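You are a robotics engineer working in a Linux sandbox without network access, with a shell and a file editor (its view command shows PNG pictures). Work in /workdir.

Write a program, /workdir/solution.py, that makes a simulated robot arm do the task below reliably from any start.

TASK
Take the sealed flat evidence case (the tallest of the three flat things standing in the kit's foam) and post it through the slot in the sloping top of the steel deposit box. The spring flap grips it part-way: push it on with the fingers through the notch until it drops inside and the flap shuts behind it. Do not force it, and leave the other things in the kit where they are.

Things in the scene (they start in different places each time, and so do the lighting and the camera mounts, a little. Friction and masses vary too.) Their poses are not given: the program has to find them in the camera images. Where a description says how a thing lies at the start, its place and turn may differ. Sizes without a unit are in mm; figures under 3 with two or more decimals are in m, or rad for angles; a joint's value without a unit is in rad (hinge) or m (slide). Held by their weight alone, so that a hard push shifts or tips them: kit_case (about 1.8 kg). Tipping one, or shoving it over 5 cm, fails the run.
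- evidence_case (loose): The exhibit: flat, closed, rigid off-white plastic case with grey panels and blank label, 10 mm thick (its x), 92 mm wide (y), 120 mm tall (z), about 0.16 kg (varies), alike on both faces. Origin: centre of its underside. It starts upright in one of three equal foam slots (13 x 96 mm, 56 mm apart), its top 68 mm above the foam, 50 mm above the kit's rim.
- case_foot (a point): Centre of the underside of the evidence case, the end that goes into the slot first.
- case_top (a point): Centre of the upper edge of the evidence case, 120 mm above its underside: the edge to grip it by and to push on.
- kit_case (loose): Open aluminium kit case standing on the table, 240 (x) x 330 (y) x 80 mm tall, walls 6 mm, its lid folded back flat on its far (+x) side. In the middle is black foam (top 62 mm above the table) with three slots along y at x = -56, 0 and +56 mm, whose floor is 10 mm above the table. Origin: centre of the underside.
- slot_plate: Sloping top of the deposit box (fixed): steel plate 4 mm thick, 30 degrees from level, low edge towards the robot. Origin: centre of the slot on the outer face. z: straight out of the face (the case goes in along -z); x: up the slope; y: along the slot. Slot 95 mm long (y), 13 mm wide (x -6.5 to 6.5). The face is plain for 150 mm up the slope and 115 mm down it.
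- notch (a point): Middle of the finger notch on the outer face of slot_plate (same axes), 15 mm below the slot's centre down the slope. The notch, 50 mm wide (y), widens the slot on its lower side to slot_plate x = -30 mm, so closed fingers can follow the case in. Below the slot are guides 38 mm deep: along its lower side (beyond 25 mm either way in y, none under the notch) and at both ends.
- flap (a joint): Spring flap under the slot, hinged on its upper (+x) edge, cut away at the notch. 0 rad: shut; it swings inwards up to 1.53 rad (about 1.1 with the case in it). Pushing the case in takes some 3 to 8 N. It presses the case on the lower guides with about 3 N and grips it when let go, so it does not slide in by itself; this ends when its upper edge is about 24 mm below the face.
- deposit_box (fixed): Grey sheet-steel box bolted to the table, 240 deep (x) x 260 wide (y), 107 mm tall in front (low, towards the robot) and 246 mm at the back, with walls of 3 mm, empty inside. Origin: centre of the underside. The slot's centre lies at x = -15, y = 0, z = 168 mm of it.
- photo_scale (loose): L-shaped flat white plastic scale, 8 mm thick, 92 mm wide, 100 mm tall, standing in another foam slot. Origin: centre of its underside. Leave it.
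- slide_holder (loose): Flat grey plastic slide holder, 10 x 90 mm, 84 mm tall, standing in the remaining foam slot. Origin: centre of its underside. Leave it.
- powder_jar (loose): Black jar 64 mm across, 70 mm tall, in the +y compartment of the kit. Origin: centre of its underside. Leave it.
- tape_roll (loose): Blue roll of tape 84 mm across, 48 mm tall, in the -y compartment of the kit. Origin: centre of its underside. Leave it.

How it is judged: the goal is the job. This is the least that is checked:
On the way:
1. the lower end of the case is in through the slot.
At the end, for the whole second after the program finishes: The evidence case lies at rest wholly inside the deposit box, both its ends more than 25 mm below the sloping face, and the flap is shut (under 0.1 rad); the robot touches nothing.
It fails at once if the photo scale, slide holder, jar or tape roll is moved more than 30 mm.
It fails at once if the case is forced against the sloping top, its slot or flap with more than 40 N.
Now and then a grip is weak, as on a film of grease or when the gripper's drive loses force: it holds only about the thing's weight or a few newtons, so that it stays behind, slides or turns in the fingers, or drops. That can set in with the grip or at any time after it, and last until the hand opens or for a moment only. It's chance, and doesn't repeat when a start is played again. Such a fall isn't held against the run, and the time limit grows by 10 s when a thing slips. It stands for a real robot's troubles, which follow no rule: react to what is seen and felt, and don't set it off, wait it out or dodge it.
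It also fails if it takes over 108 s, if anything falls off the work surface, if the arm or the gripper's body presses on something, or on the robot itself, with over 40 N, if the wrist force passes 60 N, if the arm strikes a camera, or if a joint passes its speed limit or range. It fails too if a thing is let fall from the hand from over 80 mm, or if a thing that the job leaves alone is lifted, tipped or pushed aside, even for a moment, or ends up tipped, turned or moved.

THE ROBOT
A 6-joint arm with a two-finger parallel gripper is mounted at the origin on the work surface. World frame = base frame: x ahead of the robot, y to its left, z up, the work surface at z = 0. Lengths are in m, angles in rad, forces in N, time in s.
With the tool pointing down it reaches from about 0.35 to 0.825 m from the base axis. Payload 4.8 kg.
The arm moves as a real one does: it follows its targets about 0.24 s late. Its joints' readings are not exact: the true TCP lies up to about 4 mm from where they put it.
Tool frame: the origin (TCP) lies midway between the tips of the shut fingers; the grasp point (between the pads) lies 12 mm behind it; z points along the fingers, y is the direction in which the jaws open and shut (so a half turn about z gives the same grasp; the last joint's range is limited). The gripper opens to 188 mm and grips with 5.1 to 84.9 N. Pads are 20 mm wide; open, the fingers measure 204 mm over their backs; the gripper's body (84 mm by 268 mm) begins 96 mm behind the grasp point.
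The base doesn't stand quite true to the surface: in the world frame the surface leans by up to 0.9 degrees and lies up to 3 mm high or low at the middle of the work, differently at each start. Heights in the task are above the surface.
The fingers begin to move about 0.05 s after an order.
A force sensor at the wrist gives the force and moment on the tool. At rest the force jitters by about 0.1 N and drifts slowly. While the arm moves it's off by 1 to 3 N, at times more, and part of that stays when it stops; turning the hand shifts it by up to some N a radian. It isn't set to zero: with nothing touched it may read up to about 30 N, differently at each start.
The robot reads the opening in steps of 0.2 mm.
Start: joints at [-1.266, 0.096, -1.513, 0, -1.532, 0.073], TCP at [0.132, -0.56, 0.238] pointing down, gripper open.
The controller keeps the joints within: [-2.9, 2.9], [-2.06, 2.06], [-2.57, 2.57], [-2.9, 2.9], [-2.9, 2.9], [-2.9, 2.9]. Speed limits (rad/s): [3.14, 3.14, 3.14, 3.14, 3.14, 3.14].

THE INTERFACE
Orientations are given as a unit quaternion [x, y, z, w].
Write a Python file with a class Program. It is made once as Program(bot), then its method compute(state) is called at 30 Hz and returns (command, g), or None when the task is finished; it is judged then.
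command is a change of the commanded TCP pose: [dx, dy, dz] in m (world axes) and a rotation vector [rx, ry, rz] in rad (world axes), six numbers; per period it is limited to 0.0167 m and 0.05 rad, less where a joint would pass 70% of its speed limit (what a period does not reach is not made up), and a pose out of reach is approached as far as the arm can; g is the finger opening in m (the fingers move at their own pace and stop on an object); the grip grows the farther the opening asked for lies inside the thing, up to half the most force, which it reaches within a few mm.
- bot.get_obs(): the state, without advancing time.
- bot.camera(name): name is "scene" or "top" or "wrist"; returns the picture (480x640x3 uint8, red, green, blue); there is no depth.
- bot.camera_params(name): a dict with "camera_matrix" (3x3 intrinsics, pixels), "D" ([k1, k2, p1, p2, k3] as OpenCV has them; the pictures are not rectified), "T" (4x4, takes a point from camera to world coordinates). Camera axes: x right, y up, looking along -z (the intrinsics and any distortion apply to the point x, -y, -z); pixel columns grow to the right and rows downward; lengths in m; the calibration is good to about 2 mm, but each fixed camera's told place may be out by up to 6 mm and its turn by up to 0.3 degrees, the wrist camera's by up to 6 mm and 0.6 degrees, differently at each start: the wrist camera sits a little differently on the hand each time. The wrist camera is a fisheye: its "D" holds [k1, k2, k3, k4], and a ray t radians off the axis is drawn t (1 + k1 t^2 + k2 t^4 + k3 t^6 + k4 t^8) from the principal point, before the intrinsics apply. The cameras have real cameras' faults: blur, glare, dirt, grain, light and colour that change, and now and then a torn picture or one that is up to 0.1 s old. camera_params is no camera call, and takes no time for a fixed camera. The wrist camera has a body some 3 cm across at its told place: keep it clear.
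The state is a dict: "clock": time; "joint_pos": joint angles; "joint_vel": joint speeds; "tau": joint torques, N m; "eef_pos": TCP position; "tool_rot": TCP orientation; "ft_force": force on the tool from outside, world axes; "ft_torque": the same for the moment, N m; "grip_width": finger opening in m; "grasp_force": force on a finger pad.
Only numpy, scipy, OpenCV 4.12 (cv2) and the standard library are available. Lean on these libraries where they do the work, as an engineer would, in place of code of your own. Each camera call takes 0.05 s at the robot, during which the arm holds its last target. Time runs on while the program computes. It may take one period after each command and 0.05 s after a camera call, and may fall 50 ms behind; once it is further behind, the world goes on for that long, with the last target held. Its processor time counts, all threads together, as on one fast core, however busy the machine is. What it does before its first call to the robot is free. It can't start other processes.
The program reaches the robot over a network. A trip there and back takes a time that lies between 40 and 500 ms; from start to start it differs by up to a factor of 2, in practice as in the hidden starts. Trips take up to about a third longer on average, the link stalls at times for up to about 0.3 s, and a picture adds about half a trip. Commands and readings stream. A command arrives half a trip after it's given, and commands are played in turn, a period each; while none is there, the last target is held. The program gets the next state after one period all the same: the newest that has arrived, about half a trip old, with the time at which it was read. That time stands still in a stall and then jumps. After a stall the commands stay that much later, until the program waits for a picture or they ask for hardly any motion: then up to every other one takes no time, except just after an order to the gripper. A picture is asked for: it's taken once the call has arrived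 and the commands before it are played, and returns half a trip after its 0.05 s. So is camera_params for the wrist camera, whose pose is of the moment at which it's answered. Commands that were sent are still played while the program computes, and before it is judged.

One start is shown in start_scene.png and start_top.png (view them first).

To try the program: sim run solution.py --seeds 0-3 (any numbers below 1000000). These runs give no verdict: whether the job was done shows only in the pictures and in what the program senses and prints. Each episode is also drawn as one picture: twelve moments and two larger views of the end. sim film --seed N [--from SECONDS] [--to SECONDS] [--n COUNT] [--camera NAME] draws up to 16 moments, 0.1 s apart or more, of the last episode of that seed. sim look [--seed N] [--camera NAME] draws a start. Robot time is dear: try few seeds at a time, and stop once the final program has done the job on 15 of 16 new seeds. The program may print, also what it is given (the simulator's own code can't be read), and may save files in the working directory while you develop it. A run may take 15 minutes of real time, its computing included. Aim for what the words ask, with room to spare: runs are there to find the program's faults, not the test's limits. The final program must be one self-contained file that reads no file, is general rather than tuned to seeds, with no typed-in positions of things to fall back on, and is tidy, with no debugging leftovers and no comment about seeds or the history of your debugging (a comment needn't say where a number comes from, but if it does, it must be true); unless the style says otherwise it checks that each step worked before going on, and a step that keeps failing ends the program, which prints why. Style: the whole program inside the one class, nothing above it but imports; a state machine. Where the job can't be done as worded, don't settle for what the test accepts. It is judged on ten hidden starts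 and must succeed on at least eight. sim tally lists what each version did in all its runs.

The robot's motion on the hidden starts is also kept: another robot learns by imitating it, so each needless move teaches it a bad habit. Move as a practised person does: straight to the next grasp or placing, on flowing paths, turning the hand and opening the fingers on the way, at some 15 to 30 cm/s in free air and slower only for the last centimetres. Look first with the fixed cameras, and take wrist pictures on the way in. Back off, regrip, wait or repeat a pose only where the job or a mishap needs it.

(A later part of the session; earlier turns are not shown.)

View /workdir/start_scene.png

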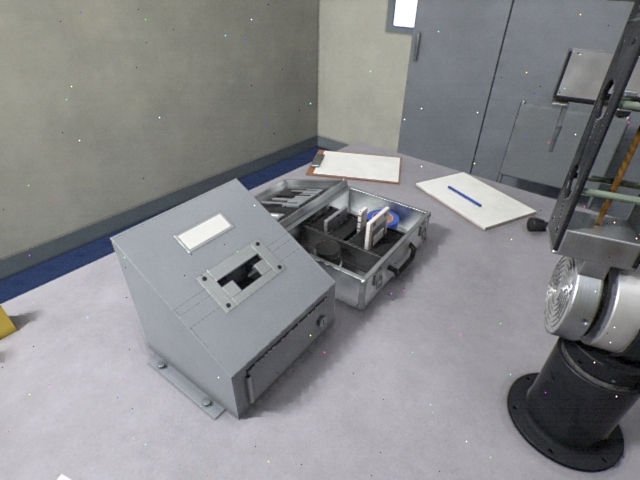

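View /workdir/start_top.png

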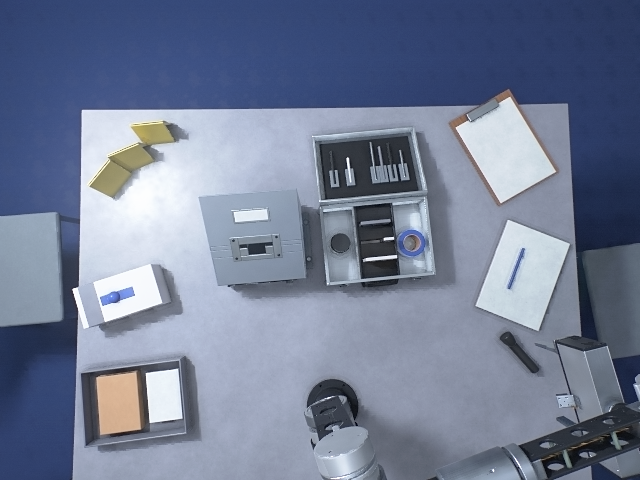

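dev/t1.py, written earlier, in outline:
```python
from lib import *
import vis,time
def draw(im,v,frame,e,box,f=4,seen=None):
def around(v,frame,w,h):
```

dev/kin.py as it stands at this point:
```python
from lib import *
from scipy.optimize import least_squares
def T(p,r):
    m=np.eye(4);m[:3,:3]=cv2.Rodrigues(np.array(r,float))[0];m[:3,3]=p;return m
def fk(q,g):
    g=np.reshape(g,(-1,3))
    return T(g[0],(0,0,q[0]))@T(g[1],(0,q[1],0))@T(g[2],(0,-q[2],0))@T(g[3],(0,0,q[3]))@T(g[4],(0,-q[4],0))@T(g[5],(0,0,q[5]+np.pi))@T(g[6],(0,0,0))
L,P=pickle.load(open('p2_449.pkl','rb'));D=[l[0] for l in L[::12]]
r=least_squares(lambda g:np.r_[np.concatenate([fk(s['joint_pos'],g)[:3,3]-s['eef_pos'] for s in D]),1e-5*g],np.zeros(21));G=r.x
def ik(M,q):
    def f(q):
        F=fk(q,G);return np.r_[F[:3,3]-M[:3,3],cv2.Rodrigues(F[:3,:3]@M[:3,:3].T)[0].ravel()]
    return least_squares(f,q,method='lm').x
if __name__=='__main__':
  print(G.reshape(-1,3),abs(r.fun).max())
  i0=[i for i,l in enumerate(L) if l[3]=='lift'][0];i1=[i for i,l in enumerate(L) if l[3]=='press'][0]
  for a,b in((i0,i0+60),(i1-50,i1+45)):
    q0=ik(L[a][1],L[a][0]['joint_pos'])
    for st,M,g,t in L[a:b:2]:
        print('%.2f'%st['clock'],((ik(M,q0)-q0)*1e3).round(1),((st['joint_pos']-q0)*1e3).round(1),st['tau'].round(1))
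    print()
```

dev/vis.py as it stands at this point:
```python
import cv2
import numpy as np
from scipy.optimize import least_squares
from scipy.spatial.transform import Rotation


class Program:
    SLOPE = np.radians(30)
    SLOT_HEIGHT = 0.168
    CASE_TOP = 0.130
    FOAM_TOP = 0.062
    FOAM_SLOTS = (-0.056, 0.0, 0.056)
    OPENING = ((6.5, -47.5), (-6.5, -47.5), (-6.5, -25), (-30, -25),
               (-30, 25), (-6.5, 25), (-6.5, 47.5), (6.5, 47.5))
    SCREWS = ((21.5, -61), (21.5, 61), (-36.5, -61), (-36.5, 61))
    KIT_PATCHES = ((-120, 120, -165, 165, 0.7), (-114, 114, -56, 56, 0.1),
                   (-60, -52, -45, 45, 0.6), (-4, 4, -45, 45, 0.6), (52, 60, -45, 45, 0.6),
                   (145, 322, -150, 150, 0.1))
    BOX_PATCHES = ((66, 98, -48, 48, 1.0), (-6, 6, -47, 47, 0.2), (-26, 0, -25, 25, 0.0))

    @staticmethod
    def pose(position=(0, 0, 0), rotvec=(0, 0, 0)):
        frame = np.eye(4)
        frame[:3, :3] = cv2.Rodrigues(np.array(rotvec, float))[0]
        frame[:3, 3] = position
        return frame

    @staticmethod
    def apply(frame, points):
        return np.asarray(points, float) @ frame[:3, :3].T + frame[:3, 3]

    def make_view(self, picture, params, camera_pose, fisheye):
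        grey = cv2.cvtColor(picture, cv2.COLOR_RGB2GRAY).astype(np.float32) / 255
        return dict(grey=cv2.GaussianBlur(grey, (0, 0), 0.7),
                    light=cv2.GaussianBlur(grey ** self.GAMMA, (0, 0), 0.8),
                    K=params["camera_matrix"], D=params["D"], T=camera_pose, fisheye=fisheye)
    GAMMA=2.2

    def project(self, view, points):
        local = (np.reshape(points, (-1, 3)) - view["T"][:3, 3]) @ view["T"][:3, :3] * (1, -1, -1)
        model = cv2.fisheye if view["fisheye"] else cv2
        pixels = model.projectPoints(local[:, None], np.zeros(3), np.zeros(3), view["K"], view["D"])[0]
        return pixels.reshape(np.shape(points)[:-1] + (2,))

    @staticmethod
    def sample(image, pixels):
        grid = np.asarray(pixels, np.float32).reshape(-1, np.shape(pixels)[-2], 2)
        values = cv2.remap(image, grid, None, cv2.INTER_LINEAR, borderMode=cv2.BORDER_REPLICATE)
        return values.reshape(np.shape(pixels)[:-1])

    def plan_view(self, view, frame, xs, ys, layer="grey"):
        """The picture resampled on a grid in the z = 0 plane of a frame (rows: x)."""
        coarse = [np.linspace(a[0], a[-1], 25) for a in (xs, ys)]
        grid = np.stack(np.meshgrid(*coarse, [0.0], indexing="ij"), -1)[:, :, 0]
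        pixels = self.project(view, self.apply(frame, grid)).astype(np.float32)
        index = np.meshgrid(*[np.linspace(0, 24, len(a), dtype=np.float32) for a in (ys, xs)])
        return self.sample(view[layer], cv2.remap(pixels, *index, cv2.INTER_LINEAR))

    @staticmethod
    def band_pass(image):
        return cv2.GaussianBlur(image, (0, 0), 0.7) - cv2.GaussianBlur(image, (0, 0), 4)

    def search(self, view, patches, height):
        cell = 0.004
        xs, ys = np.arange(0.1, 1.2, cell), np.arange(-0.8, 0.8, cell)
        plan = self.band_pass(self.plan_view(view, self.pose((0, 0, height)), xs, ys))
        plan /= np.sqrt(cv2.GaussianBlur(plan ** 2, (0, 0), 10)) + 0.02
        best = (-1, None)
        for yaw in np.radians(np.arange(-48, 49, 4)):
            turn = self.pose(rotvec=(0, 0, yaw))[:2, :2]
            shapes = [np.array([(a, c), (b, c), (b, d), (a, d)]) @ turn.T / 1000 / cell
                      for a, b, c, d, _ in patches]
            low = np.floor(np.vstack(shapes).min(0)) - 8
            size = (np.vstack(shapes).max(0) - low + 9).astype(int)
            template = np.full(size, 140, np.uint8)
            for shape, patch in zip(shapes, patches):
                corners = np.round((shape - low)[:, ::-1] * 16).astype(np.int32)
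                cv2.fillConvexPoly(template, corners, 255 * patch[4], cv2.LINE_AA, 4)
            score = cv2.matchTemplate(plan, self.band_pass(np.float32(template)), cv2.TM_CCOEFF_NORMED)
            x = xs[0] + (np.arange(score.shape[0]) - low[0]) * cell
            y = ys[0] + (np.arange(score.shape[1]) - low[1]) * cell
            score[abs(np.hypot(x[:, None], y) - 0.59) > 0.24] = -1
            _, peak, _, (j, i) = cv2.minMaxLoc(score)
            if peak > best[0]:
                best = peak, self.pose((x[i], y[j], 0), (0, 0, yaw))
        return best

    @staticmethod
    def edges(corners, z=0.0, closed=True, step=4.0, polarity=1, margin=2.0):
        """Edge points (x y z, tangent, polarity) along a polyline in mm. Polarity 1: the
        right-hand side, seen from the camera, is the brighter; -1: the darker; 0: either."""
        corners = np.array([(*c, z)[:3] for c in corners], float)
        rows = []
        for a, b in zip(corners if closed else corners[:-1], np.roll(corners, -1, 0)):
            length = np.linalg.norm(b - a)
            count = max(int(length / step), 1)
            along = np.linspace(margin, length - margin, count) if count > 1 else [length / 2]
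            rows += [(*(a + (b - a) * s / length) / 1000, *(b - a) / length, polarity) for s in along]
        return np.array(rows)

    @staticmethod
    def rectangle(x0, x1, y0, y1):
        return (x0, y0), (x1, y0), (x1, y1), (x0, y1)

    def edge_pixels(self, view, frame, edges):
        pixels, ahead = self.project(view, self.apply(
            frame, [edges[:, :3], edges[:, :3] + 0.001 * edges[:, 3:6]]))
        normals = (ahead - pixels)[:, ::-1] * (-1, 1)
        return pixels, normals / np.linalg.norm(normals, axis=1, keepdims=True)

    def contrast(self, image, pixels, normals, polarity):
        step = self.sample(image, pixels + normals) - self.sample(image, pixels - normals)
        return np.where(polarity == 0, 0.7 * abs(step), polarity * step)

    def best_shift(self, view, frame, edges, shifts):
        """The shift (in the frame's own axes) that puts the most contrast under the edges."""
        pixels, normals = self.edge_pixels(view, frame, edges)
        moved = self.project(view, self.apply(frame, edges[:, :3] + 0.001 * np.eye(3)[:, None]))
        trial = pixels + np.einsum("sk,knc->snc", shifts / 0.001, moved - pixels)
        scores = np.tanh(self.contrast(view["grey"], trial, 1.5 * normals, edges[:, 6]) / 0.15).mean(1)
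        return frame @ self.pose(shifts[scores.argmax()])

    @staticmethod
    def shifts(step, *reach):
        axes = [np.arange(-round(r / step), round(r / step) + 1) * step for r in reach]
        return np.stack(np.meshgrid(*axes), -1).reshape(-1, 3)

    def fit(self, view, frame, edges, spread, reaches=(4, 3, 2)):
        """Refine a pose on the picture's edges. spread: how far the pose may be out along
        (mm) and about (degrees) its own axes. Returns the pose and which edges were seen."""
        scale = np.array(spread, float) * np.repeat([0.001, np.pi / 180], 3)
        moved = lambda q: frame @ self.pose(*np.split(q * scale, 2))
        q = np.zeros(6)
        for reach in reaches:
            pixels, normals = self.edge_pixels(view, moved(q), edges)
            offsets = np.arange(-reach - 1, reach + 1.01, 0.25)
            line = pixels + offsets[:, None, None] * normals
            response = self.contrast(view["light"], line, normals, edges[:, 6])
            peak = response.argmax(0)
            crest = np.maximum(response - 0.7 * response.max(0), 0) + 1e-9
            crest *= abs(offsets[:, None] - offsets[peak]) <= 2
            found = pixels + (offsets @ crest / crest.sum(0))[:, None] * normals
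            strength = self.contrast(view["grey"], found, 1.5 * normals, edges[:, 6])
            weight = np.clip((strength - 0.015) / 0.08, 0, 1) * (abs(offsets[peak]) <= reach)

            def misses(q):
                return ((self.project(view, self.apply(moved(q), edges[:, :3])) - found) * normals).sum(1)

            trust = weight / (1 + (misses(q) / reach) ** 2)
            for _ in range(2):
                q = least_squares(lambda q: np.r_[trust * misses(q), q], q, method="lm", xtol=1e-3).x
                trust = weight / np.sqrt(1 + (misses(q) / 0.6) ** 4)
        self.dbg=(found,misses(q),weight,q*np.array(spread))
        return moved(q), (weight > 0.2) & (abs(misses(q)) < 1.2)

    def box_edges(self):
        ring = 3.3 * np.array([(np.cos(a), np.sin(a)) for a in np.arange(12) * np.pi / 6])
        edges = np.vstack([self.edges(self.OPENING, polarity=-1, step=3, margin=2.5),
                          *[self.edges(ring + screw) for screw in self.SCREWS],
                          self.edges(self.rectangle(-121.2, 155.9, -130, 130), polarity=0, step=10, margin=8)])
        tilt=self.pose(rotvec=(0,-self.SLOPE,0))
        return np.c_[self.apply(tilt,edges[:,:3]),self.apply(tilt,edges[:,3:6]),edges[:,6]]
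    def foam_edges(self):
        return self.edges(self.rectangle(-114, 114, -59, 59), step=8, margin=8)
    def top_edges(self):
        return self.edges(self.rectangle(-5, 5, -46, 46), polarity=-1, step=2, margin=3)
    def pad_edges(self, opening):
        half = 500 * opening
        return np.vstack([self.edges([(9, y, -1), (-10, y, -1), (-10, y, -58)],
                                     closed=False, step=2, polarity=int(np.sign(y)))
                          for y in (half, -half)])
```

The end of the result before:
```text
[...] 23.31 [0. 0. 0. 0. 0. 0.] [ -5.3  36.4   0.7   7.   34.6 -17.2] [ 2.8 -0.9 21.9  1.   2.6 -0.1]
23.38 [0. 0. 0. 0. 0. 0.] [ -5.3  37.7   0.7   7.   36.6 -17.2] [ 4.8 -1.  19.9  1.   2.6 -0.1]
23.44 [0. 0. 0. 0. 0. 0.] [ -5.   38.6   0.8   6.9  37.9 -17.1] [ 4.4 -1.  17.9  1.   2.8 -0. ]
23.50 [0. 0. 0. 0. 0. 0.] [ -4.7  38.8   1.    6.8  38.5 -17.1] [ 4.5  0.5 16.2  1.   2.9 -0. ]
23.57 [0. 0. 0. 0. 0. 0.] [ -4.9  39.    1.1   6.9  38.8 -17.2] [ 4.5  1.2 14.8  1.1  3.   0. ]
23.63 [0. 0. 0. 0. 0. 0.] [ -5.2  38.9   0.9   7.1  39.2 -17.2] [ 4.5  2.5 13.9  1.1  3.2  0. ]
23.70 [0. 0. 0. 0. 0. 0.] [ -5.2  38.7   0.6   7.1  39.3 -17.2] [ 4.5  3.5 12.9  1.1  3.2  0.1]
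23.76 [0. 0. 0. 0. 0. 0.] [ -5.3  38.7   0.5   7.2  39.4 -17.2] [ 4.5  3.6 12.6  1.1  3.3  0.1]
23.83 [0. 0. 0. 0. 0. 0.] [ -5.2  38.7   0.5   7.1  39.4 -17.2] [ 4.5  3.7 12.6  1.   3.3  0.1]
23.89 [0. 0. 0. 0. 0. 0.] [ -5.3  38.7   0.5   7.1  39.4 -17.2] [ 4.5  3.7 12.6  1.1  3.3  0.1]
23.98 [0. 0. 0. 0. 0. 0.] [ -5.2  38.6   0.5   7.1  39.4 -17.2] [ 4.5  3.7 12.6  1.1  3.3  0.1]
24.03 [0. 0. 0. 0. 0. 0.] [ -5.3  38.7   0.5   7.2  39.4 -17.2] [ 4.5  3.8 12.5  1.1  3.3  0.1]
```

```bash
cd /workdir/dev; cat > t3.py <<'E'
from t1 import *
import kin
def tool(st): return s.pose(st['eef_pos'],R.from_quat(st['tool_rot']).as_rotvec())
o=[]
for f in('p2_449.pkl','p2_582.pkl'):
    L,P=pickle.load(open(f,'rb'));im,wp,st,m=P['kit'];k=P['res'][0].copy();k[2,3]=.082
    a=rect(im,dict(wp,T=tool(st)@m),k,np.arange(.16,-.14,-.0004),np.arange(.1,-.19,-.0004),True)
    a=np.uint8(255*(a/255.)**(1 if f[3]=='4' else .6))
    for x in np.arange(-.2,.2,.01):
        for y in np.arange(-.2,.2,.01): cv2.circle(a,(int(round((.1-y)/.0004)),int(round((.16-x)/.0004))),3 if abs(round(x*100))%5==0 and abs(round(y*100))%5==0 else 1,(255,0,0),-1)
    o.append(a);print(P['on'][2]['joint_pos'])
save('a',np.hstack(o))
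F=np.eye(4);F[:3,:3]=[[0,-1,0],[-1,0,0],[0,0,-1]]
for x in(.46,.6):
  for y in(-.27,.27):
    for yaw in(-.3,.3):
      for h in(.13,-.035):
        M=s.pose((x,y,.168),(0,0,yaw))@s.pose(rotvec=(0,-s.SLOPE,0))@s.pose((0,0,h))@F
        w=M[:3,3]-.369*M[:3,2];az=np.arctan2(w[1],w[0])
        print(x,y,yaw,h,kin.ik(M,np.array([az,-.3,-1.9,0,-1.2,az+1.57-yaw])).round(2),round(az+1.571-yaw,2))
E
python3 t3.py
```

View /workdir/dev/a.png

```text
[-0.517  -0.3539 -1.9537  0.3384 -1.1231  0.8595]
[ 0.8351 -0.4108 -2.0597 -0.4187 -1.1735  2.5519]
0.46 -0.27 -0.3 0.13 [-0.58 -0.67 -2.13  0.15 -1.19  1.26] 1.15
0.46 -0.27 -0.3 -0.035 [-0.52 -0.39 -2.22  0.15 -0.81  1.27] 1.24
0.46 -0.27 0.3 0.13 [-0.91 -0.34 -1.88  0.49 -1.42  0.33] 0.27
0.46 -0.27 0.3 -0.035 [-0.74 -0.19 -2.03  0.51 -1.08  0.34] 0.46
0.46 0.27 -0.3 0.13 [ 1.08 -0.34 -1.98 -0.52 -1.42  3.01] 2.87
0.46 0.27 -0.3 -0.035 [ 0.89 -0.19 -2.13 -0.56 -1.07  3.  ] 2.69
0.46 0.27 0.3 0.13 [ 0.86 -0.67 -2.17 -0.29 -1.2   2.17] 2.0
0.46 0.27 0.3 -0.035 [ 0.74 -0.39 -2.26 -0.3  -0.81  2.17] 1.9
0.6 -0.27 -0.3 0.13 [-0.4  -0.34 -1.92  0.06 -1.04  1.46] 1.37
0.6 -0.27 -0.3 -0.035 [-0.38 -0.05 -1.94  0.06 -0.73  1.46] 1.41
0.6 -0.27 0.3 0.13 [-0.69 -0.1  -1.68  0.45 -1.28  0.52] 0.51
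0.6 -0.27 0.3 -0.035 [-0.56  0.09 -1.76  0.47 -0.99  0.51] 0.64
0.6 0.27 -0.3 0.13 [ 0.83 -0.1  -1.77 -0.49 -1.27  2.8 ] 2.63
0.6 0.27 -0.3 -0.035 [ 0.69  0.09 -1.86 -0.53 -0.96  2.82] 2.5
0.6 0.27 0.3 0.13 [ 0.6  -0.34 -1.94 -0.17 -1.04  1.92] 1.77
0.6 0.27 0.3 -0.035 [ 0.55 -0.05 -1.96 -0.19 -0.72  1.93] 1.74
```

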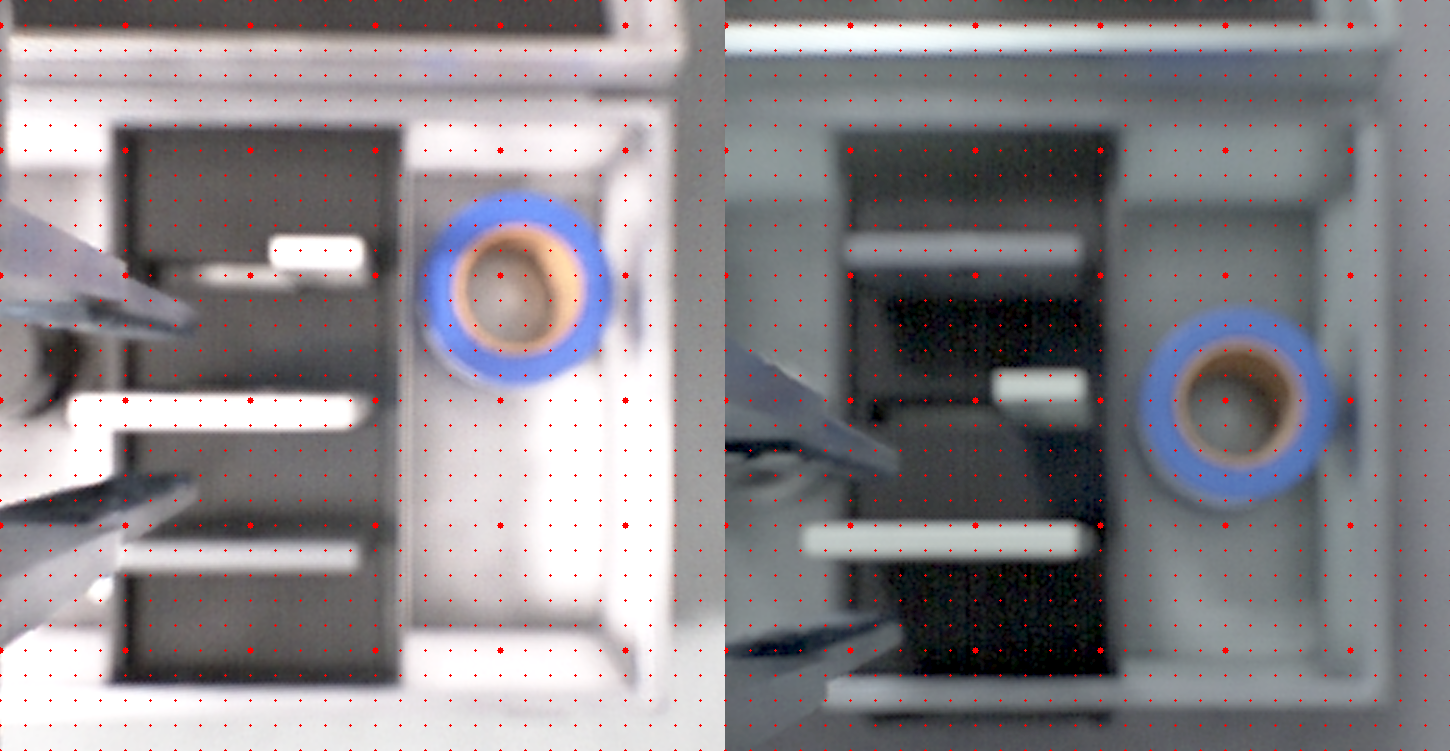

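```bash
cd /workdir; cat > solution.py <<'E'
import cv2
import numpy as np
from scipy.optimize import least_squares
from scipy.spatial.transform import Rotation


class Program:
    """Posts the evidence case through the slot of the deposit box.

    A state machine. Each state is a generator that yields one command per period and
    returns the name of the next state:

        survey -> approach -> grasp -> carry -> align -> insert -> release -> push -> verify

    Poses are 4x4 matrices in metres; outlines are in millimetres.
    Frames: kit (centre of the foam's top), case (centre of its upper edge), box (centre of
    the slot, level) and plate (the same point, z out of the sloping face).
    """

    RATE = 30
    MAX_VISITS = 6
    START_POSITION = (0.1322, -0.5596, 0.2384)  # the controller's target at the start
    START_YAW = -1.339
    WRIST_LENGTH = 0.369

    SLOPE = np.radians(30)
    SLOT_HEIGHT = 0.168
    FOAM_HEIGHT = 0.062
    FOAM_SLOTS = (-0.056, 0.0, 0.056)
    CASE_ABOVE_FOAM = 0.068
    CASE_LENGTH = 0.120

    OPENING = ((6.5, -47.5), (-6.5, -47.5), (-6.5, -25), (-30, -25),
               (-30, 25), (-6.5, 25), (-6.5, 47.5), (6.5, 47.5))
    SCREWS = ((21.3, -61), (21.3, 61), (-36.7, -61), (-36.7, 61))
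    FACE = (-121.2, 155.9, -130, 130)
    # Looks from above, as (x0, x1, y0, y1, brightness).
    KIT_PATCHES = ((-120, 120, -165, 165, 0.7), (-114, 114, -56, 56, 0.1),
                   (-60, -52, -45, 45, 0.6), (-4, 4, -45, 45, 0.6), (52, 60, -45, 45, 0.6),
                   (145, 322, -150, 150, 0.1))
    BOX_PATCHES = ((66, 98, -48, 48, 1.0), (-6, 6, -47, 47, 0.2), (-26, 0, -25, 25, 0.0))

    TRAVEL_SPEED = 0.27
    GRIP_DEPTH = 0.028
    GRASP_OPENING = 0.036
    CAGE_OPENING = 0.018
    FINGER_GAP = 0.007
    PUSH_OFFSET = -0.006
    PUSH_DEPTH = 0.033

    def __init__(self, bot):
        self.bot = bot
        self.obs = None
        self.state = "survey"
        self.steps = self.survey()
        self.visits = {}
        self.opening = 0.188
        self.target = self.pose(self.START_POSITION, (0, 0, self.START_YAW)) @ self.pose(
            rotvec=(np.pi, 0, 0))
        self.wrist_params = self.mount = None
        self.kit = self.box = self.case = None
        self.side = -1  # the end of the case (in its y) that the wrist camera is over
        self.hold = None  # the case in the tool frame
        self.slot_scores = np.zeros(3)
        self.stubs = 0
        self.nudge = np.zeros(3)
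        self.extra_push = 0.0

    def compute(self, state):
        self.obs = state
        while self.state is not None:
            try:
                return next(self.steps), self.opening
            except StopIteration as end:
                self.enter(end.value)
        return None

    def enter(self, name):
        self.visits[name] = self.visits.get(name, 0) + 1
        if self.visits[name] > self.MAX_VISITS:
            name = self.give_up(f"step '{name}' keeps failing")
        self.state = name
        if name is not None:
            self.steps = getattr(self, name)()

    def report(self, text):
        print(f"{self.obs['clock']:5.1f} s, {self.state}: {text}")

    def give_up(self, reason):
        self.report(f"giving up, {reason}")

    # ------------------------------------------------------------------ states

    def survey(self):
        """Find kit, case and box from above, and the wrist camera's true place on the hand."""
        yield np.zeros(6)
        view = self.fixed_view("top")
        kit_score, kit = self.search(view, self.KIT_PATCHES, 0.055)
        box_score, box = self.search(view, self.BOX_PATCHES, 0.185)
        level = (10, 10, 0, 0, 0, 4)
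        self.kit, kit_seen = self.fit(
            view, kit @ self.pose((0, 0, self.FOAM_HEIGHT)), self.foam_edges(), level)
        box = self.best_shift(view, box @ self.pose((0, 0, self.SLOT_HEIGHT)), self.box_edges(),
                              self.shifts(0.002, 0.012, 0.012, 0))
        self.box, box_seen = self.fit(view, box, self.box_edges(), level)
        if min(kit_score, box_score) < 0.3 or min(kit_seen.mean(), box_seen.mean()) < 0.35:
            self.report("kit or box not found")
            return "survey"
        self.slot_scores = self.score_slots(view)
        if not self.calibrate_wrist():
            self.report("finger pads not found")
            return "survey"
        self.case = self.case_in_kit()
        self.side = min((-1, 1), key=self.wrist_strain)
        return "approach"

    def approach(self):
        """Go to just above the case and measure it with the wrist camera."""
        self.opening = self.GRASP_OPENING
        self.hold = None
        above = self.case @ self.pose((0, 0, 0.04)) @ self.hand()
        yield from self.move(self.arc(self.target, above))
        view = yield from self.look()

        edges = self.in_sight(view, self.kit, self.foam_edges())
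        kit = self.best_shift(view, self.kit, edges, self.shifts(0.002, 0.016, 0.016, 0.004))
        kit, seen = self.fit(view, kit, edges, (10, 10, 4, 0, 0, 2))
        if seen.mean() < 0.4:
            self.report("the kit is not clear in the wrist picture")
            return "approach"
        self.box[:2, 3] += 0.6 * (kit - self.kit)[:2, 3]  # the top camera's error is shared
        self.kit = kit
        self.slot_scores = self.slot_scores + 2 * self.score_slots(view)
        case = self.case_in_kit()
        if np.linalg.norm((case - self.case)[:2, 3]) > 0.035:
            self.report("the case is in another foam slot")
            self.case = case
            return "approach"

        edges = self.top_edges()
        case = self.best_shift(view, case, edges, self.shifts(0.001, 0.007, 0.004, 0))
        case, seen = self.fit(view, case, edges, (4, 3, 0.5, 0, 0, 1.5))
        if seen.mean() < 0.55:
            self.report("the case is not clear in the wrist picture")
            return "approach"
        self.case = case
        return "grasp"

    def grasp(self):
        over = self.case @ self.pose((0, 0, 0.012)) @ self.hand()
        grip = self.case @ self.pose((0, 0, -self.GRIP_DEPTH)) @ self.hand()
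        yield from self.move(self.leg(over, 0.09), self.leg(grip, 0.09, lead=0.25))
        yield from self.wait(0.25)
        for _ in range(3):
            yield from self.shut()
            if not self.holding() or self.obs["grasp_force"] > 25:
                break
            self.report("weak grip, gripping anew")
            yield from self.open(self.GRASP_OPENING)
        if not self.holding():
            self.report("nothing between the fingers")
            yield from self.open(self.GRASP_OPENING)
            return "approach"
        self.hold = np.linalg.inv(grip) @ self.case
        return "carry"

    def carry(self):
        """Draw the case out of the foam and take it over the slot."""
        lifted = self.pose((0, 0, 0.13)) @ self.target
        arrived = yield from self.move(
            self.leg(lifted, 0.18), self.arc(lifted, self.viewpoint(), lead=0.4),
            stop=lambda: not self.holding())
        return "align" if arrived else "recover"

    def align(self):
        """Measure the slot and the case's foot in one wrist picture."""
        view = yield from self.look()
        if not self.holding():
            return "recover"
        edges = self.in_sight(view, self.box, self.box_edges())
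        box = self.best_shift(view, self.box, edges, self.shifts(0.002, 0.016, 0.016, 0.004))
        box, seen = self.fit(view, box, self.in_sight(view, box, self.box_edges()),
                             (10, 10, 4, 0.5, 0.5, 0.7))
        if seen.mean() < 0.45:
            self.report("the slot is not clear in the wrist picture")
            return "align"
        self.box = box
        if not self.measure_hold(view):
            self.report("the case's foot is not clear in the wrist picture")
            yield from self.move(self.leg(self.viewpoint(), 0.08))
            return "align"
        return "insert"

    def insert(self):
        """Run the foot straight into the slot, then go on until the fingers near the face."""
        line = self.plate() @ self.pose(self.nudge)
        yield from self.move(self.leg(self.tool_for_foot(line, 0.018), 0.07), settle=0.2)
        free = self.obs["ft_force"]
        height, speed = 0.018, 0.02
        for _ in range(6 * self.RATE):
            reached = self.foot_height()
            if not self.holding():
                return "recover"
            if reached < -0.007 or self.load(free) > 13:
                break
            # The arm yields about 3 N/mm, so bounding its lead bounds the force of a stub.
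            room = height - min(reached, 0.003) + 0.009
            speed += 0.4 * (np.clip(5 * room, 0, 0.028) - speed)
            height -= speed / self.RATE
            yield self.command(self.tool_for_foot(line, height))
        if reached < -0.007:
            seated = self.tool_for_foot(line, 0)
            gap = (np.linalg.inv(line) @ seated)[2, 3] - self.FINGER_GAP
            seated = self.tool_for_foot(line, -gap)
            if (yield from self.move(self.leg(seated, 0.06), stop=lambda: self.load(free) > 20)):
                return "release"
        self.report(f"the case catches with {self.load(free):.0f} N, backing out")
        self.stubs += 1
        self.nudge = 0.0013 * np.array(
            [(0, 0, 0), (0, 1, 0), (0, -1, 0), (1, 0, 0), (-1, 0, 0)][(self.stubs - 1) % 5])
        yield from self.move(self.leg(self.tool_for_foot(line, 0.015), 0.06),
                             self.leg(self.viewpoint(), 0.08, lead=0.15))
        return "align"

    def release(self):
        """Leave the case to the flap and shut the fingers behind its upper edge."""
        seated = self.target
        top = (np.linalg.inv(self.plate()) @ seated @ self.hold)[2, 3]
        self.opening = self.CAGE_OPENING
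        yield from self.wait(0.3)
        behind = self.plate() @ self.pose((-0.0015, 0, top + 0.010)) @ self.hand()
        yield from self.move(self.leg(behind, 0.11))
        yield from self.wait(0.15)
        yield from self.shut()
        if self.holding():
            self.report("the case slid in the fingers, feeding it on")
            free = self.obs["ft_force"]
            yield from self.move(self.leg(seated, 0.04), stop=lambda: self.load(free) > 20)
            return "release"
        self.hold = None
        return "push"

    def push(self):
        """Follow the case through the notch with the shut fingers."""
        free = self.obs["ft_force"]
        height = (np.linalg.inv(self.plate()) @ self.target)[2, 3]
        arrived = yield from self.move(
            self.leg(self.in_notch(height - 0.005), 0.05),
            self.leg(self.in_notch(-self.PUSH_DEPTH - self.extra_push), 0.055, lead=0.2),
            stop=lambda: self.load(free) > 20)
        if arrived:
            yield from self.wait(0.35)
        else:
            self.report(f"the push meets {self.load(free):.0f} N")
        return "verify"

    def verify(self):
        """Take the fingers out and see that the slot is empty."""
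        yield from self.move(self.leg(self.in_notch(0.07), 0.15))
        view = yield from self.look()
        self.report("done")
        return None

    def recover(self):
        self.report("the case has left the fingers")
        yield from self.wait(1)
        self.fixed_view("top"), self.fixed_view("scene"), self.wrist_view()
        return None

    # ------------------------------------------------------------------ poses

    @staticmethod
    def pose(position=(0, 0, 0), rotvec=(0, 0, 0)):
        frame = np.eye(4)
        frame[:3, :3] = cv2.Rodrigues(np.array(rotvec, float))[0]
        frame[:3, 3] = position
        return frame

    @staticmethod
    def apply(frame, points):
        return np.asarray(points, float) @ frame[:3, :3].T + frame[:3, 3]

    @staticmethod
    def turn_between(start, end):
        return Rotation.from_matrix(end[:3, :3] @ start[:3, :3].T).as_rotvec()

    def tool(self):
        return self.pose(self.obs["eef_pos"], Rotation.from_quat(self.obs["tool_rot"]).as_rotvec())

    def hand(self, side=None):
        """The tool's turn in a case or plate frame: pointing down z, jaws along x."""
        return self.pose(rotvec=(0, 0, (side or self.side) * np.pi / 2)) @ self.pose(
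            rotvec=(np.pi, 0, 0))

    def plate(self):
        return self.box @ self.pose(rotvec=(0, -self.SLOPE, 0))

    def case_in_kit(self):
        x = self.FOAM_SLOTS[np.argmax(self.slot_scores)]
        return self.kit @ self.pose((x, 0, self.CASE_ABOVE_FOAM))

    def wrist_strain(self, side):
        """Roughly the largest angle the last joint needs with the camera on that side."""
        angles = []
        for frame in (self.case, self.plate() @ self.pose((0, 0, 0.13))):
            wrist = self.apply(frame, (0, 0, self.WRIST_LENGTH))
            angles.append(np.arctan2(wrist[1], wrist[0]) + 0.1 - side * np.pi / 2
                          - np.arctan2(frame[1, 0], frame[0, 0]))
        return np.abs(angles).max()

    def tool_for_foot(self, frame, height):
        """The tool pose that stands the held case on a frame's z axis, its foot at a height."""
        return frame @ self.pose((0, 0, height + self.CASE_LENGTH)) @ np.linalg.inv(self.hold)

    def viewpoint(self):
        """Over the slot, where the camera sees the case's foot against the dark notch."""
        return self.tool_for_foot(self.plate() @ self.pose((-0.006, -0.024 * self.side, 0)), 0.038)

    def foot_height(self):
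        return (np.linalg.inv(self.plate()) @ self.tool() @ self.hold)[2, 3] - self.CASE_LENGTH

    def in_notch(self, height):
        return self.plate() @ self.pose((self.PUSH_OFFSET, 0, height)) @ self.hand()

    # ------------------------------------------------------------------ motion

    def holding(self):
        return self.obs["grip_width"] > 0.006

    def load(self, free):
        return np.linalg.norm(self.obs["ft_force"] - free)

    def command(self, goal):
        step = np.r_[(goal - self.target)[:3, 3], self.turn_between(self.target, goal)]
        self.target = goal
        return step

    def wait(self, seconds, until=lambda: False):
        for _ in range(round(seconds * self.RATE)):
            if until():
                return
            yield np.zeros(6)

    def shut(self):
        self.opening = 0.0
        yield from self.wait(1.5, lambda: self.obs["grip_width"] < 0.002 or self.obs["grasp_force"] > 30)

    def open(self, width):
        self.opening = width
        yield from self.wait(1.5, lambda: self.obs["grip_width"] > width - 0.004)

    @staticmethod
    def leg(goal, speed, lead=0.0, bulge=(0, 0, 0)):
        """One stretch of a move; it starts lead seconds before the previous one ends."""
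        return dict(goal=goal, speed=speed, lead=lead, bulge=np.array(bulge, float))

    def arc(self, start, goal, lead=0.0):
        """A leg through free air, bowed just enough to clear the box and the robot's base."""
        u = np.linspace(0, 1, 25)[:, None]
        bow = 4 * u * (1 - u)
        line = start[:3, 3] + u * (goal - start)[:3, 3]
        outward = np.r_[line[12, :2], 0] / np.linalg.norm(line[12, :2])
        nearest = np.linalg.norm(line[:, :2], axis=1)
        bulge = outward * 1.1 * max(min(0.39, nearest[0], nearest[-1]) - nearest.min(), 0)
        parts = [(x, y, z) for x in (-0.045, 0.045) for y, z in ((0, 0), (-0.135, -0.1), (0.135, -0.1))]
        if self.hold is not None:
            parts += list(self.apply(self.hold, [(0, y, -self.CASE_LENGTH) for y in (-0.046, 0.046)]))
        turns = Rotation.from_rotvec(u * self.wrist_turn(start, goal)).as_matrix() @ start[:3, :3]
        offsets = np.einsum("nij,kj->kni", turns, parts)
        for _ in range(25):
            x, y, z = self.apply(np.linalg.inv(self.box), line + bow * bulge + offsets).T
            over = (abs(x - 0.015) < 0.145) & (abs(y) < 0.155) & (bow > 0.2)
            if not np.any(over & (z < x * np.tan(self.SLOPE) + 0.03)):
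                break
            bulge[2] += 0.01
        return self.leg(goal, self.TRAVEL_SPEED, lead, bulge)

    def wrist_turn(self, start, goal):
        """The turn between two tool poses, the way round that the last joint's range allows."""
        turn = self.turn_between(start, goal)
        swing = np.arctan2(goal[1, 3], goal[0, 3]) - np.arctan2(start[1, 3], start[0, 3])
        if abs(turn[2]) > 1.5 and abs(self.obs["joint_pos"][5] + swing - turn[2]) > np.pi:
            turn *= 1 - 2 * np.pi / np.linalg.norm(turn)
        return turn

    def plan(self, legs):
        """Poses, one per period, along legs whose smooth speed profiles overlap."""
        start, end_tick, parts = self.target, 0, []
        for leg in legs:
            shift, turn = (leg["goal"] - start)[:3, 3], self.wrist_turn(start, leg["goal"])
            length = np.hypot(np.linalg.norm(shift), 2.3 * np.linalg.norm(leg["bulge"]))
            cruise = max(length / leg["speed"], np.linalg.norm(turn) / 1.3, 0.15)
            ramp = np.clip(2.6 * length / cruise, 0.27, 0.7)
            profile = np.convolve(np.ones(int(np.ceil(cruise * self.RATE))),
                                  np.hanning(round(ramp * self.RATE) + 2)[1:-1])
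            first = max(end_tick - round(leg["lead"] * self.RATE), 0)
            parts.append((first, np.cumsum(profile) / profile.sum(), shift, turn, leg["bulge"]))
            start, end_tick = leg["goal"], max(end_tick, first + len(profile))
        poses = np.tile(self.target, (end_tick, 1, 1))
        for first, progress, shift, turn, bulge in parts:
            u = np.r_[np.zeros(first), progress, np.ones(end_tick - first - len(progress))][:, None]
            poses[:, :3, 3] += u * shift + 4 * u * (1 - u) * bulge
            poses[:, :3, :3] = Rotation.from_rotvec(u * turn).as_matrix() @ poses[:, :3, :3]
        return poses

    def move(self, *legs, stop=lambda: False, settle=None):
        """Follow the legs. Returns False if the stop condition cut the move short."""
        for goal in self.plan(legs):
            if stop():
                return False
            yield self.command(goal)
        return True

    # ------------------------------------------------------------------ pictures

    def make_view(self, picture, params, camera_pose, fisheye):
        grey = cv2.cvtColor(picture, cv2.COLOR_RGB2GRAY).astype(np.float32) / 255
        grey /= max(np.percentile(grey[:300:4, ::4], 90), 0.2) / 0.85
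        return dict(grey=cv2.GaussianBlur(grey, (0, 0), 0.7),
                    light=cv2.GaussianBlur(grey ** 2.2, (0, 0), 0.8),
                    K=params["camera_matrix"], D=params["D"], T=camera_pose, fisheye=fisheye)

    def fixed_view(self, name):
        params = self.bot.camera_params(name)
        return self.make_view(self.bot.camera(name), params, params["T"], False)

    def wrist_view(self):
        picture = self.bot.camera("wrist")
        self.obs = self.bot.get_obs()
        return self.make_view(picture, self.wrist_params, self.tool() @ self.mount, True)

    def look(self):
        """A wrist picture, taken once the arm has caught up with its target."""
        yield from self.wait(0.45)
        for _ in range(3):
            view = self.wrist_view()
            if np.abs(self.obs["joint_vel"]).max() < 0.03:
                break
        return view

    def project(self, view, points):
        local = (np.reshape(points, (-1, 3)) - view["T"][:3, 3]) @ view["T"][:3, :3] * (1, -1, -1)
        model = cv2.fisheye if view["fisheye"] else cv2
        pixels = model.projectPoints(local[:, None], np.zeros(3), np.zeros(3), view["K"], view["D"])[0]
        return pixels.reshape(np.shape(points)[:-1] + (2,))

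    @staticmethod
    def sample(image, pixels):
        grid = np.asarray(pixels, np.float32).reshape(-1, np.shape(pixels)[-2], 2)
        values = cv2.remap(image, grid, None, cv2.INTER_LINEAR, borderMode=cv2.BORDER_REPLICATE)
        return values.reshape(np.shape(pixels)[:-1])

    def brightness(self, view, frame, points):
        return self.sample(view["grey"], self.project(view, self.apply(frame, points)))

    # ------------------------------------------------------------------ finding things

    def plan_view(self, view, height, xs, ys):
        """The picture resampled on a level grid (rows along x)."""
        coarse = [np.linspace(axis[0], axis[-1], 25) for axis in (xs, ys)]
        grid = np.stack(np.meshgrid(*coarse, [height], indexing="ij"), -1)[:, :, 0]
        pixels = self.project(view, grid).astype(np.float32)
        index = np.meshgrid(*[np.linspace(0, 24, len(axis), dtype=np.float32) for axis in (ys, xs)])
        return self.sample(view["grey"], cv2.remap(pixels, *index, cv2.INTER_LINEAR))

    @staticmethod
    def band_pass(image):
        return cv2.GaussianBlur(image, (0, 0), 0.7) - cv2.GaussianBlur(image, (0, 0), 4)

    def search(self, view, patches, height):
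        """The best match, within the arm's reach, of a pattern that lies at a height."""
        cell = 0.004
        xs, ys = np.arange(0.1, 1.2, cell), np.arange(-0.8, 0.8, cell)
        plan = self.band_pass(self.plan_view(view, height, xs, ys))
        plan /= np.sqrt(cv2.GaussianBlur(plan ** 2, (0, 0), 10)) + 0.02
        best = (-1, np.eye(4))
        for yaw in np.radians(np.arange(-48, 49, 4)):
            turn = self.pose(rotvec=(0, 0, yaw))[:2, :2]
            shapes = [np.array(self.rectangle(*patch[:4])) @ turn.T / 1000 / cell for patch in patches]
            low = np.floor(np.vstack(shapes).min(0)) - 8
            template = np.full((np.vstack(shapes).max(0) - low + 9).astype(int), 140, np.uint8)
            for shape, patch in zip(shapes, patches):
                corners = np.round((shape - low)[:, ::-1] * 16).astype(np.int32)
                cv2.fillConvexPoly(template, corners, 255 * patch[4], cv2.LINE_AA, 4)
            score = cv2.matchTemplate(plan, self.band_pass(np.float32(template)), cv2.TM_CCOEFF_NORMED)
            x = xs[0] + (np.arange(score.shape[0]) - low[0]) * cell
            y = ys[0] + (np.arange(score.shape[1]) - low[1]) * cell
            score[abs(np.hypot(x[:, None], y) - 0.59) > 0.24] = -1
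            _, peak, _, (j, i) = cv2.minMaxLoc(score)
            if peak > best[0]:
                best = peak, self.pose((x[i], y[j], 0), (0, 0, yaw))
        return best

    def score_slots(self, view):
        """How white each foam slot is, over its whole length, at the height of the case's top."""
        lines = [[[(x + dx, y, self.CASE_ABOVE_FOAM) for y in np.linspace(-0.038, 0.038, 20)]
                  for dx in (-0.004, -0.002, 0, 0.002, 0.004)] for x in self.FOAM_SLOTS]
        return np.percentile(self.brightness(view, self.kit, lines), 30, axis=2).max(1)

    def calibrate_wrist(self):
        """Correct the told camera mount so that the open pads appear where they are."""
        self.wrist_params = self.bot.camera_params("wrist")
        self.obs = self.bot.get_obs()
        self.mount = np.linalg.inv(self.tool()) @ self.wrist_params["T"]
        view = self.wrist_view()
        half = 500 * self.obs["grip_width"]
        edges = np.vstack([self.edges([(9, y, -1), (-10, y, -1), (-10, y, -58)], 2, np.sign(y), False)
                           for y in (half, -half)])
        tool = self.best_shift(view, self.tool(), edges, self.shifts(0.0015, 0.009, 0.009, 0.006))
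        tool, seen = self.fit(view, tool, edges, (4, 4, 4, 0.35, 0.35, 0.35))
        self.mount = np.linalg.inv(tool) @ view["T"]
        return seen.mean() > 0.6

    def measure_hold(self, view):
        """Update where the case sits in the fingers from its narrow side and upper edge."""
        pivot = self.pose((0, 0, -0.015))
        end, foot = 46 * self.side, 15 - 1000 * self.CASE_LENGTH
        foot_edges = self.edges([(-5, end, foot + 50), (-5, end, foot), (5, end, foot),
                                 (5, end, foot + 50)], (7, 1, 7), self.side, False)
        top_edges = self.edges([(-5, -end / 2, 15), (-5, end, 15), (5, end, 15), (5, -end / 2, 15)],
                               (6, 1.5, 6), 0, False)
        case = self.tool() @ self.hold @ pivot
        shifted = self.best_shift(view, case, foot_edges, self.shifts(0.0007, 0.0021, 0.009, 0))
        swing = -1000 * (np.linalg.inv(case) @ shifted)[1, 3] / foot
        case, seen = self.fit(view, case, np.vstack([foot_edges, top_edges]),
                              (0.3, 1, 1.5, 1.5, 0.3, 0.1), reaches=(3, 2, 2), guess=(0, 0, 0, swing, 0, 0))
        if seen[:len(foot_edges)].mean() < 0.5:
            return False
        self.hold = np.linalg.inv(self.tool()) @ case @ np.linalg.inv(pivot)
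        return True

    # ------------------------------------------------------------------ edge models

    @staticmethod
    def rectangle(x0, x1, y0, y1, z=0):
        return (x0, y0, z), (x1, y0, z), (x1, y1, z), (x0, y1, z)

    @staticmethod
    def edges(corners, step, polarity, closed=True):
        """Rows of (point, direction, polarity) along a polyline, about step mm apart.

        Polarity 1: as the camera sees it, the line's right side is the brighter;
        -1: the left side; 0: either."""
        corners = np.array([(*corner, 0)[:3] for corner in corners], float)
        starts = corners if closed else corners[:-1]
        rows = []
        for a, b, spacing in zip(starts, np.roll(corners, -1, 0), np.broadcast_to(step, len(starts))):
            length = np.linalg.norm(b - a)
            margin = min(max(2.5, spacing), length / 2)
            for s in np.linspace(margin, length - margin, int((length - 2 * margin) / spacing) + 1):
                rows.append((*(a + (b - a) * s / length) / 1000, *(b - a) / length, polarity))
        return np.array(rows)

    def box_edges(self):
        ring = 3.3 * np.array([(np.cos(a), np.sin(a)) for a in np.arange(12) * np.pi / 6])
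        edges = np.vstack([self.edges(self.OPENING, 2.5, -1),
                           *[self.edges(ring + screw, 2, 1) for screw in self.SCREWS],
                           self.edges(self.rectangle(*self.FACE), 10, 0)])
        tilt = self.pose(rotvec=(0, -self.SLOPE, 0))
        return np.c_[self.apply(tilt, edges[:, :3]), self.apply(tilt, edges[:, 3:6]), edges[:, 6]]

    def foam_edges(self):
        """The dark band across the kit: it ends at the rim and at the two dividers."""
        edges = self.edges(self.rectangle(-111, 111, -58, 58, 18), (12, 4, 12, 4), 1)
        edges[abs(edges[:, 3]) > 0.5, 2] = 0.008
        return edges

    def top_edges(self):
        return self.edges(self.rectangle(-5, 5, -46, 46), (1, 3, 1, 3), -1)

    def in_sight(self, view, frame, edges):
        """The edges that neither the hand nor a held case hides from the wrist camera."""
        half = self.obs["grip_width"] / 2
        solids = [[(x, sign * y, z) for x in (-0.012, 0.012) for y in (half, half + 0.01)
                   for z in (0, -0.1)] for sign in (-1, 1)]
        if self.hold is not None:
            solids.append(self.apply(self.hold, [(x, y, z) for x in (-0.005, 0.005)
                                                 for y in (-0.049, 0.049) for z in (0, -self.CASE_LENGTH)]))
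        hidden = np.zeros(view["grey"].shape, np.uint8)
        for solid in solids:
            outline = self.project(view, self.apply(self.tool(), solid))
            cv2.fillConvexPoly(hidden, cv2.convexHull(np.int32(outline.round())), 1)
        hidden = cv2.dilate(hidden, np.ones((9, 9), np.uint8))
        points = self.apply(frame, edges[:, :3])
        ray = self.apply(np.linalg.inv(self.tool()), points) - self.mount[:3, 3]
        clear_of_body = ray[:, 0] > -0.54 * ray[:, 2]
        return edges[clear_of_body & (self.sample(hidden, self.project(view, points)) == 0)]

    # ------------------------------------------------------------------ edge fitting

    def edge_pixels(self, view, frame, edges):
        pixels, ahead = self.project(view, self.apply(
            frame, [edges[:, :3], edges[:, :3] + 0.001 * edges[:, 3:6]]))
        normals = (ahead - pixels)[:, ::-1] * (-1, 1)
        return pixels, normals / np.linalg.norm(normals, axis=1, keepdims=True)

    def contrast(self, image, pixels, normals, polarity):
        step = self.sample(image, pixels + normals) - self.sample(image, pixels - normals)
        return np.where(polarity == 0, 0.7 * abs(step), polarity * step)

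    @staticmethod
    def shifts(step, *reach):
        axes = [np.arange(-round(r / step), round(r / step) + 1) * step for r in reach]
        return np.stack(np.meshgrid(*axes), -1).reshape(-1, 3)

    def best_shift(self, view, frame, edges, shifts):
        """The frame, shifted along its own axes to put the most contrast under the edges."""
        pixels, normals = self.edge_pixels(view, frame, edges)
        moved = self.project(view, self.apply(frame, edges[:, :3] + 0.001 * np.eye(3)[:, None]))
        trials = pixels + np.einsum("sk,knc->snc", shifts / 0.001, moved - pixels)
        contrast = self.contrast(view["grey"], trials, 1.5 * normals, edges[:, 6])
        return frame @ self.pose(shifts[np.tanh(contrast / 0.25).mean(1).argmax()])

    def find_edges(self, view, frame, edges, reach):
        """Where each edge really is, within reach pixels: point, normal and weight."""
        pixels, normals = self.edge_pixels(view, frame, edges)
        offsets = np.arange(-reach - 1, reach + 1.01, 0.25)
        # Blur spreads in linear light, so edges are located there.
        response = self.contrast(view["light"], pixels + offsets[:, None, None] * normals,
                                 normals, edges[:, 6])
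        peak = offsets[response.argmax(0)]
        crest = np.maximum(response - 0.7 * response.max(0), 0) + 1e-9
        crest *= abs(offsets[:, None] - peak) <= 2
        found = pixels + (offsets @ crest / crest.sum(0))[:, None] * normals
        strength = self.contrast(view["grey"], found, 1.5 * normals, edges[:, 6])
        return found, normals, np.clip((strength - 0.015) / 0.08, 0, 1) * (abs(peak) <= reach)

    def fit(self, view, frame, edges, spread, reaches=(4, 3, 2), guess=np.zeros(6)):
        """Refine a pose on a picture. spread says how far it may be out along (mm) and about
        (degrees) its own axes. Returns the pose and which of the edges were seen."""
        scale = np.array(spread) * np.repeat([0.001, np.pi / 180], 3) + 1e-9
        q = np.array(guess) / scale

        def moved(q):
            return frame @ self.pose(*np.split(q * scale, 2))

        def misses(q):
            return ((self.project(view, self.apply(moved(q), edges[:, :3])) - found) * normals).sum(1)

        for reach in reaches:
            found, normals, weight = self.find_edges(view, moved(q), edges, reach)
            trust = weight / (1 + (misses(q) / reach) ** 2)
            for _ in range(2):
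                q = least_squares(lambda q: np.r_[trust * misses(q), q], q, method="lm", xtol=1e-3).x
                trust = weight / np.sqrt(1 + (misses(q) / 0.8) ** 4)
        return moved(q), (weight > 0.2) & (abs(misses(q)) < 1.4)
E
cat > dev/wrap.txt <<'E'


import pickle, os, time
Base = Program
class Bot:
    def __init__(s,b): s.b=b; s.last=None
    def get_obs(s): return s.b.get_obs()
    def camera_params(s,n): return s.b.camera_params(n)
    def camera(s,n): s.last=(n,s.b.camera(n)); return s.last[1]
class Program(Base):
    def __init__(s,bot):
        Base.__init__(s,Bot(bot)); s.log=[]; s.pics=[]; s.fits=[]; s.name=None
    def snap(s): return {k:(v.copy() if hasattr(v,'copy') else v) for k,v in s.__dict__.items() if k not in('bot','steps','log','pics','fits')}
    def make_view(s,pic,params,T,fish):
        s.pics.append(dict(cam=s.bot.last[0],im=pic,params=params,T=T,fish=fish,snap=s.snap())); return Base.make_view(s,pic,params,T,fish)
    def fit(s,view,frame,edges,*a,**k):
        r=Base.fit(s,view,frame,edges,*a,**k); s.fits.append((len(s.pics)-1,frame.copy(),edges,r[0].copy(),r[1])); return r
    def enter(s,n):
        Base.enter(s,n); s.dump()
    def dump(s):
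        if s.name is None and s.kit is not None: s.name='%03d_%d'%(len(os.listdir('/workdir/dev/runs')),os.getpid()); print('LOG',s.name)
        if s.name and s.state in(None,'approach','recover','release'): pickle.dump((s.log,s.pics,s.fits),open('/workdir/dev/runs/%s.pkl'%s.name,'wb'))
    def compute(s,st):
        r=Base.compute(s,st)
        s.log.append(dict(st=st,target=s.target.copy(),g=s.opening,state=s.state,hold=None if s.hold is None else s.hold.copy(),plate=None if s.box is None else s.plate()))
        return r
E
mkdir -p dev/runs; cat > dev/go.sh <<'E'
cd /workdir; cat solution.py dev/wrap.txt $2 > dev/logged.py; sim run dev/logged.py --seeds $1 | grep -v drawn
E
sh dev/go.sh 0-1
```

```text
seed 0: stopped at 0.57 s: the program stopped with an error, or used up its computing time (0.57 s)
  peaks (forces smoothed over 0.04 s; joint_speed as a share of its limit): {'wrist_N': 2.22, 'joint_speed': 0.01}
  printed:
    Traceback (most recent call last):
      File "/workdir/dev/logged.py", line 670, in compute
        r=Base.compute(s,st)
      File "/workdir/dev/logged.py", line 73, in compute
        return next(self.steps), self.opening
               ~~~~^^^^^^^^^^^^
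      File "/workdir/dev/logged.py", line 98, in survey
        kit_score, kit = self.search(view, self.KIT_PATCHES, 0.055)
                         ~~~~~~~~~~~^^^^^^^^^^^^^^^^^^^^^^^^^^^^^^^
      File "/workdir/dev/logged.py", line 479, in search
        shapes = [np.array(self.rectangle(*patch[:4])) @ turn.T / 1000 / cell for patch in patches]
                  ~~~~~~~~~~~~~~~~~~~~~~~~~~~~~~~~~~~~~^~~~~~~~
    ValueError: matmul: Input operand 1 has a mismatch in its core dimension 0, with gufunc signature (n?,k),(k,m?)->(n?,m?) (size 2 is different from 3)
seed 1: stopped at 0.55 s: the program stopped with an error, or used up its computing time (0.55 s)
  peaks (forces smoothed over 0.04 s; joint_speed as a share of its limit): {'wrist_N': 2.25, 'joint_speed': 0.01}
  printed:
    Traceback (most recent call last):
      File "/workdir/dev/logged.py", line 670, in compute
        r=Base.compute(s,st)
      File "/workdir/dev/logged.py", line 73, in compute
        return next(self.steps), self.opening
               ~~~~^^^^^^^^^^^^
      File "/workdir/dev/logged.py", line 98, in survey
        kit_score, kit = self.search(view, self.KIT_PATCHES, 0.055)
                         ~~~~~~~~~~~^^^^^^^^^^^^^^^^^^^^^^^^^^^^^^^
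      File "/workdir/dev/logged.py", line 479, in search
        shapes = [np.array(self.rectangle(*patch[:4])) @ turn.T / 1000 / cell for patch in patches]
                  ~~~~~~~~~~~~~~~~~~~~~~~~~~~~~~~~~~~~~^~~~~~~~
    ValueError: matmul: Input operand 1 has a mismatch in its core dimension 0, with gufunc signature (n?,k),(k,m?)->(n?,m?) (size 2 is different from 3)
2 run
```

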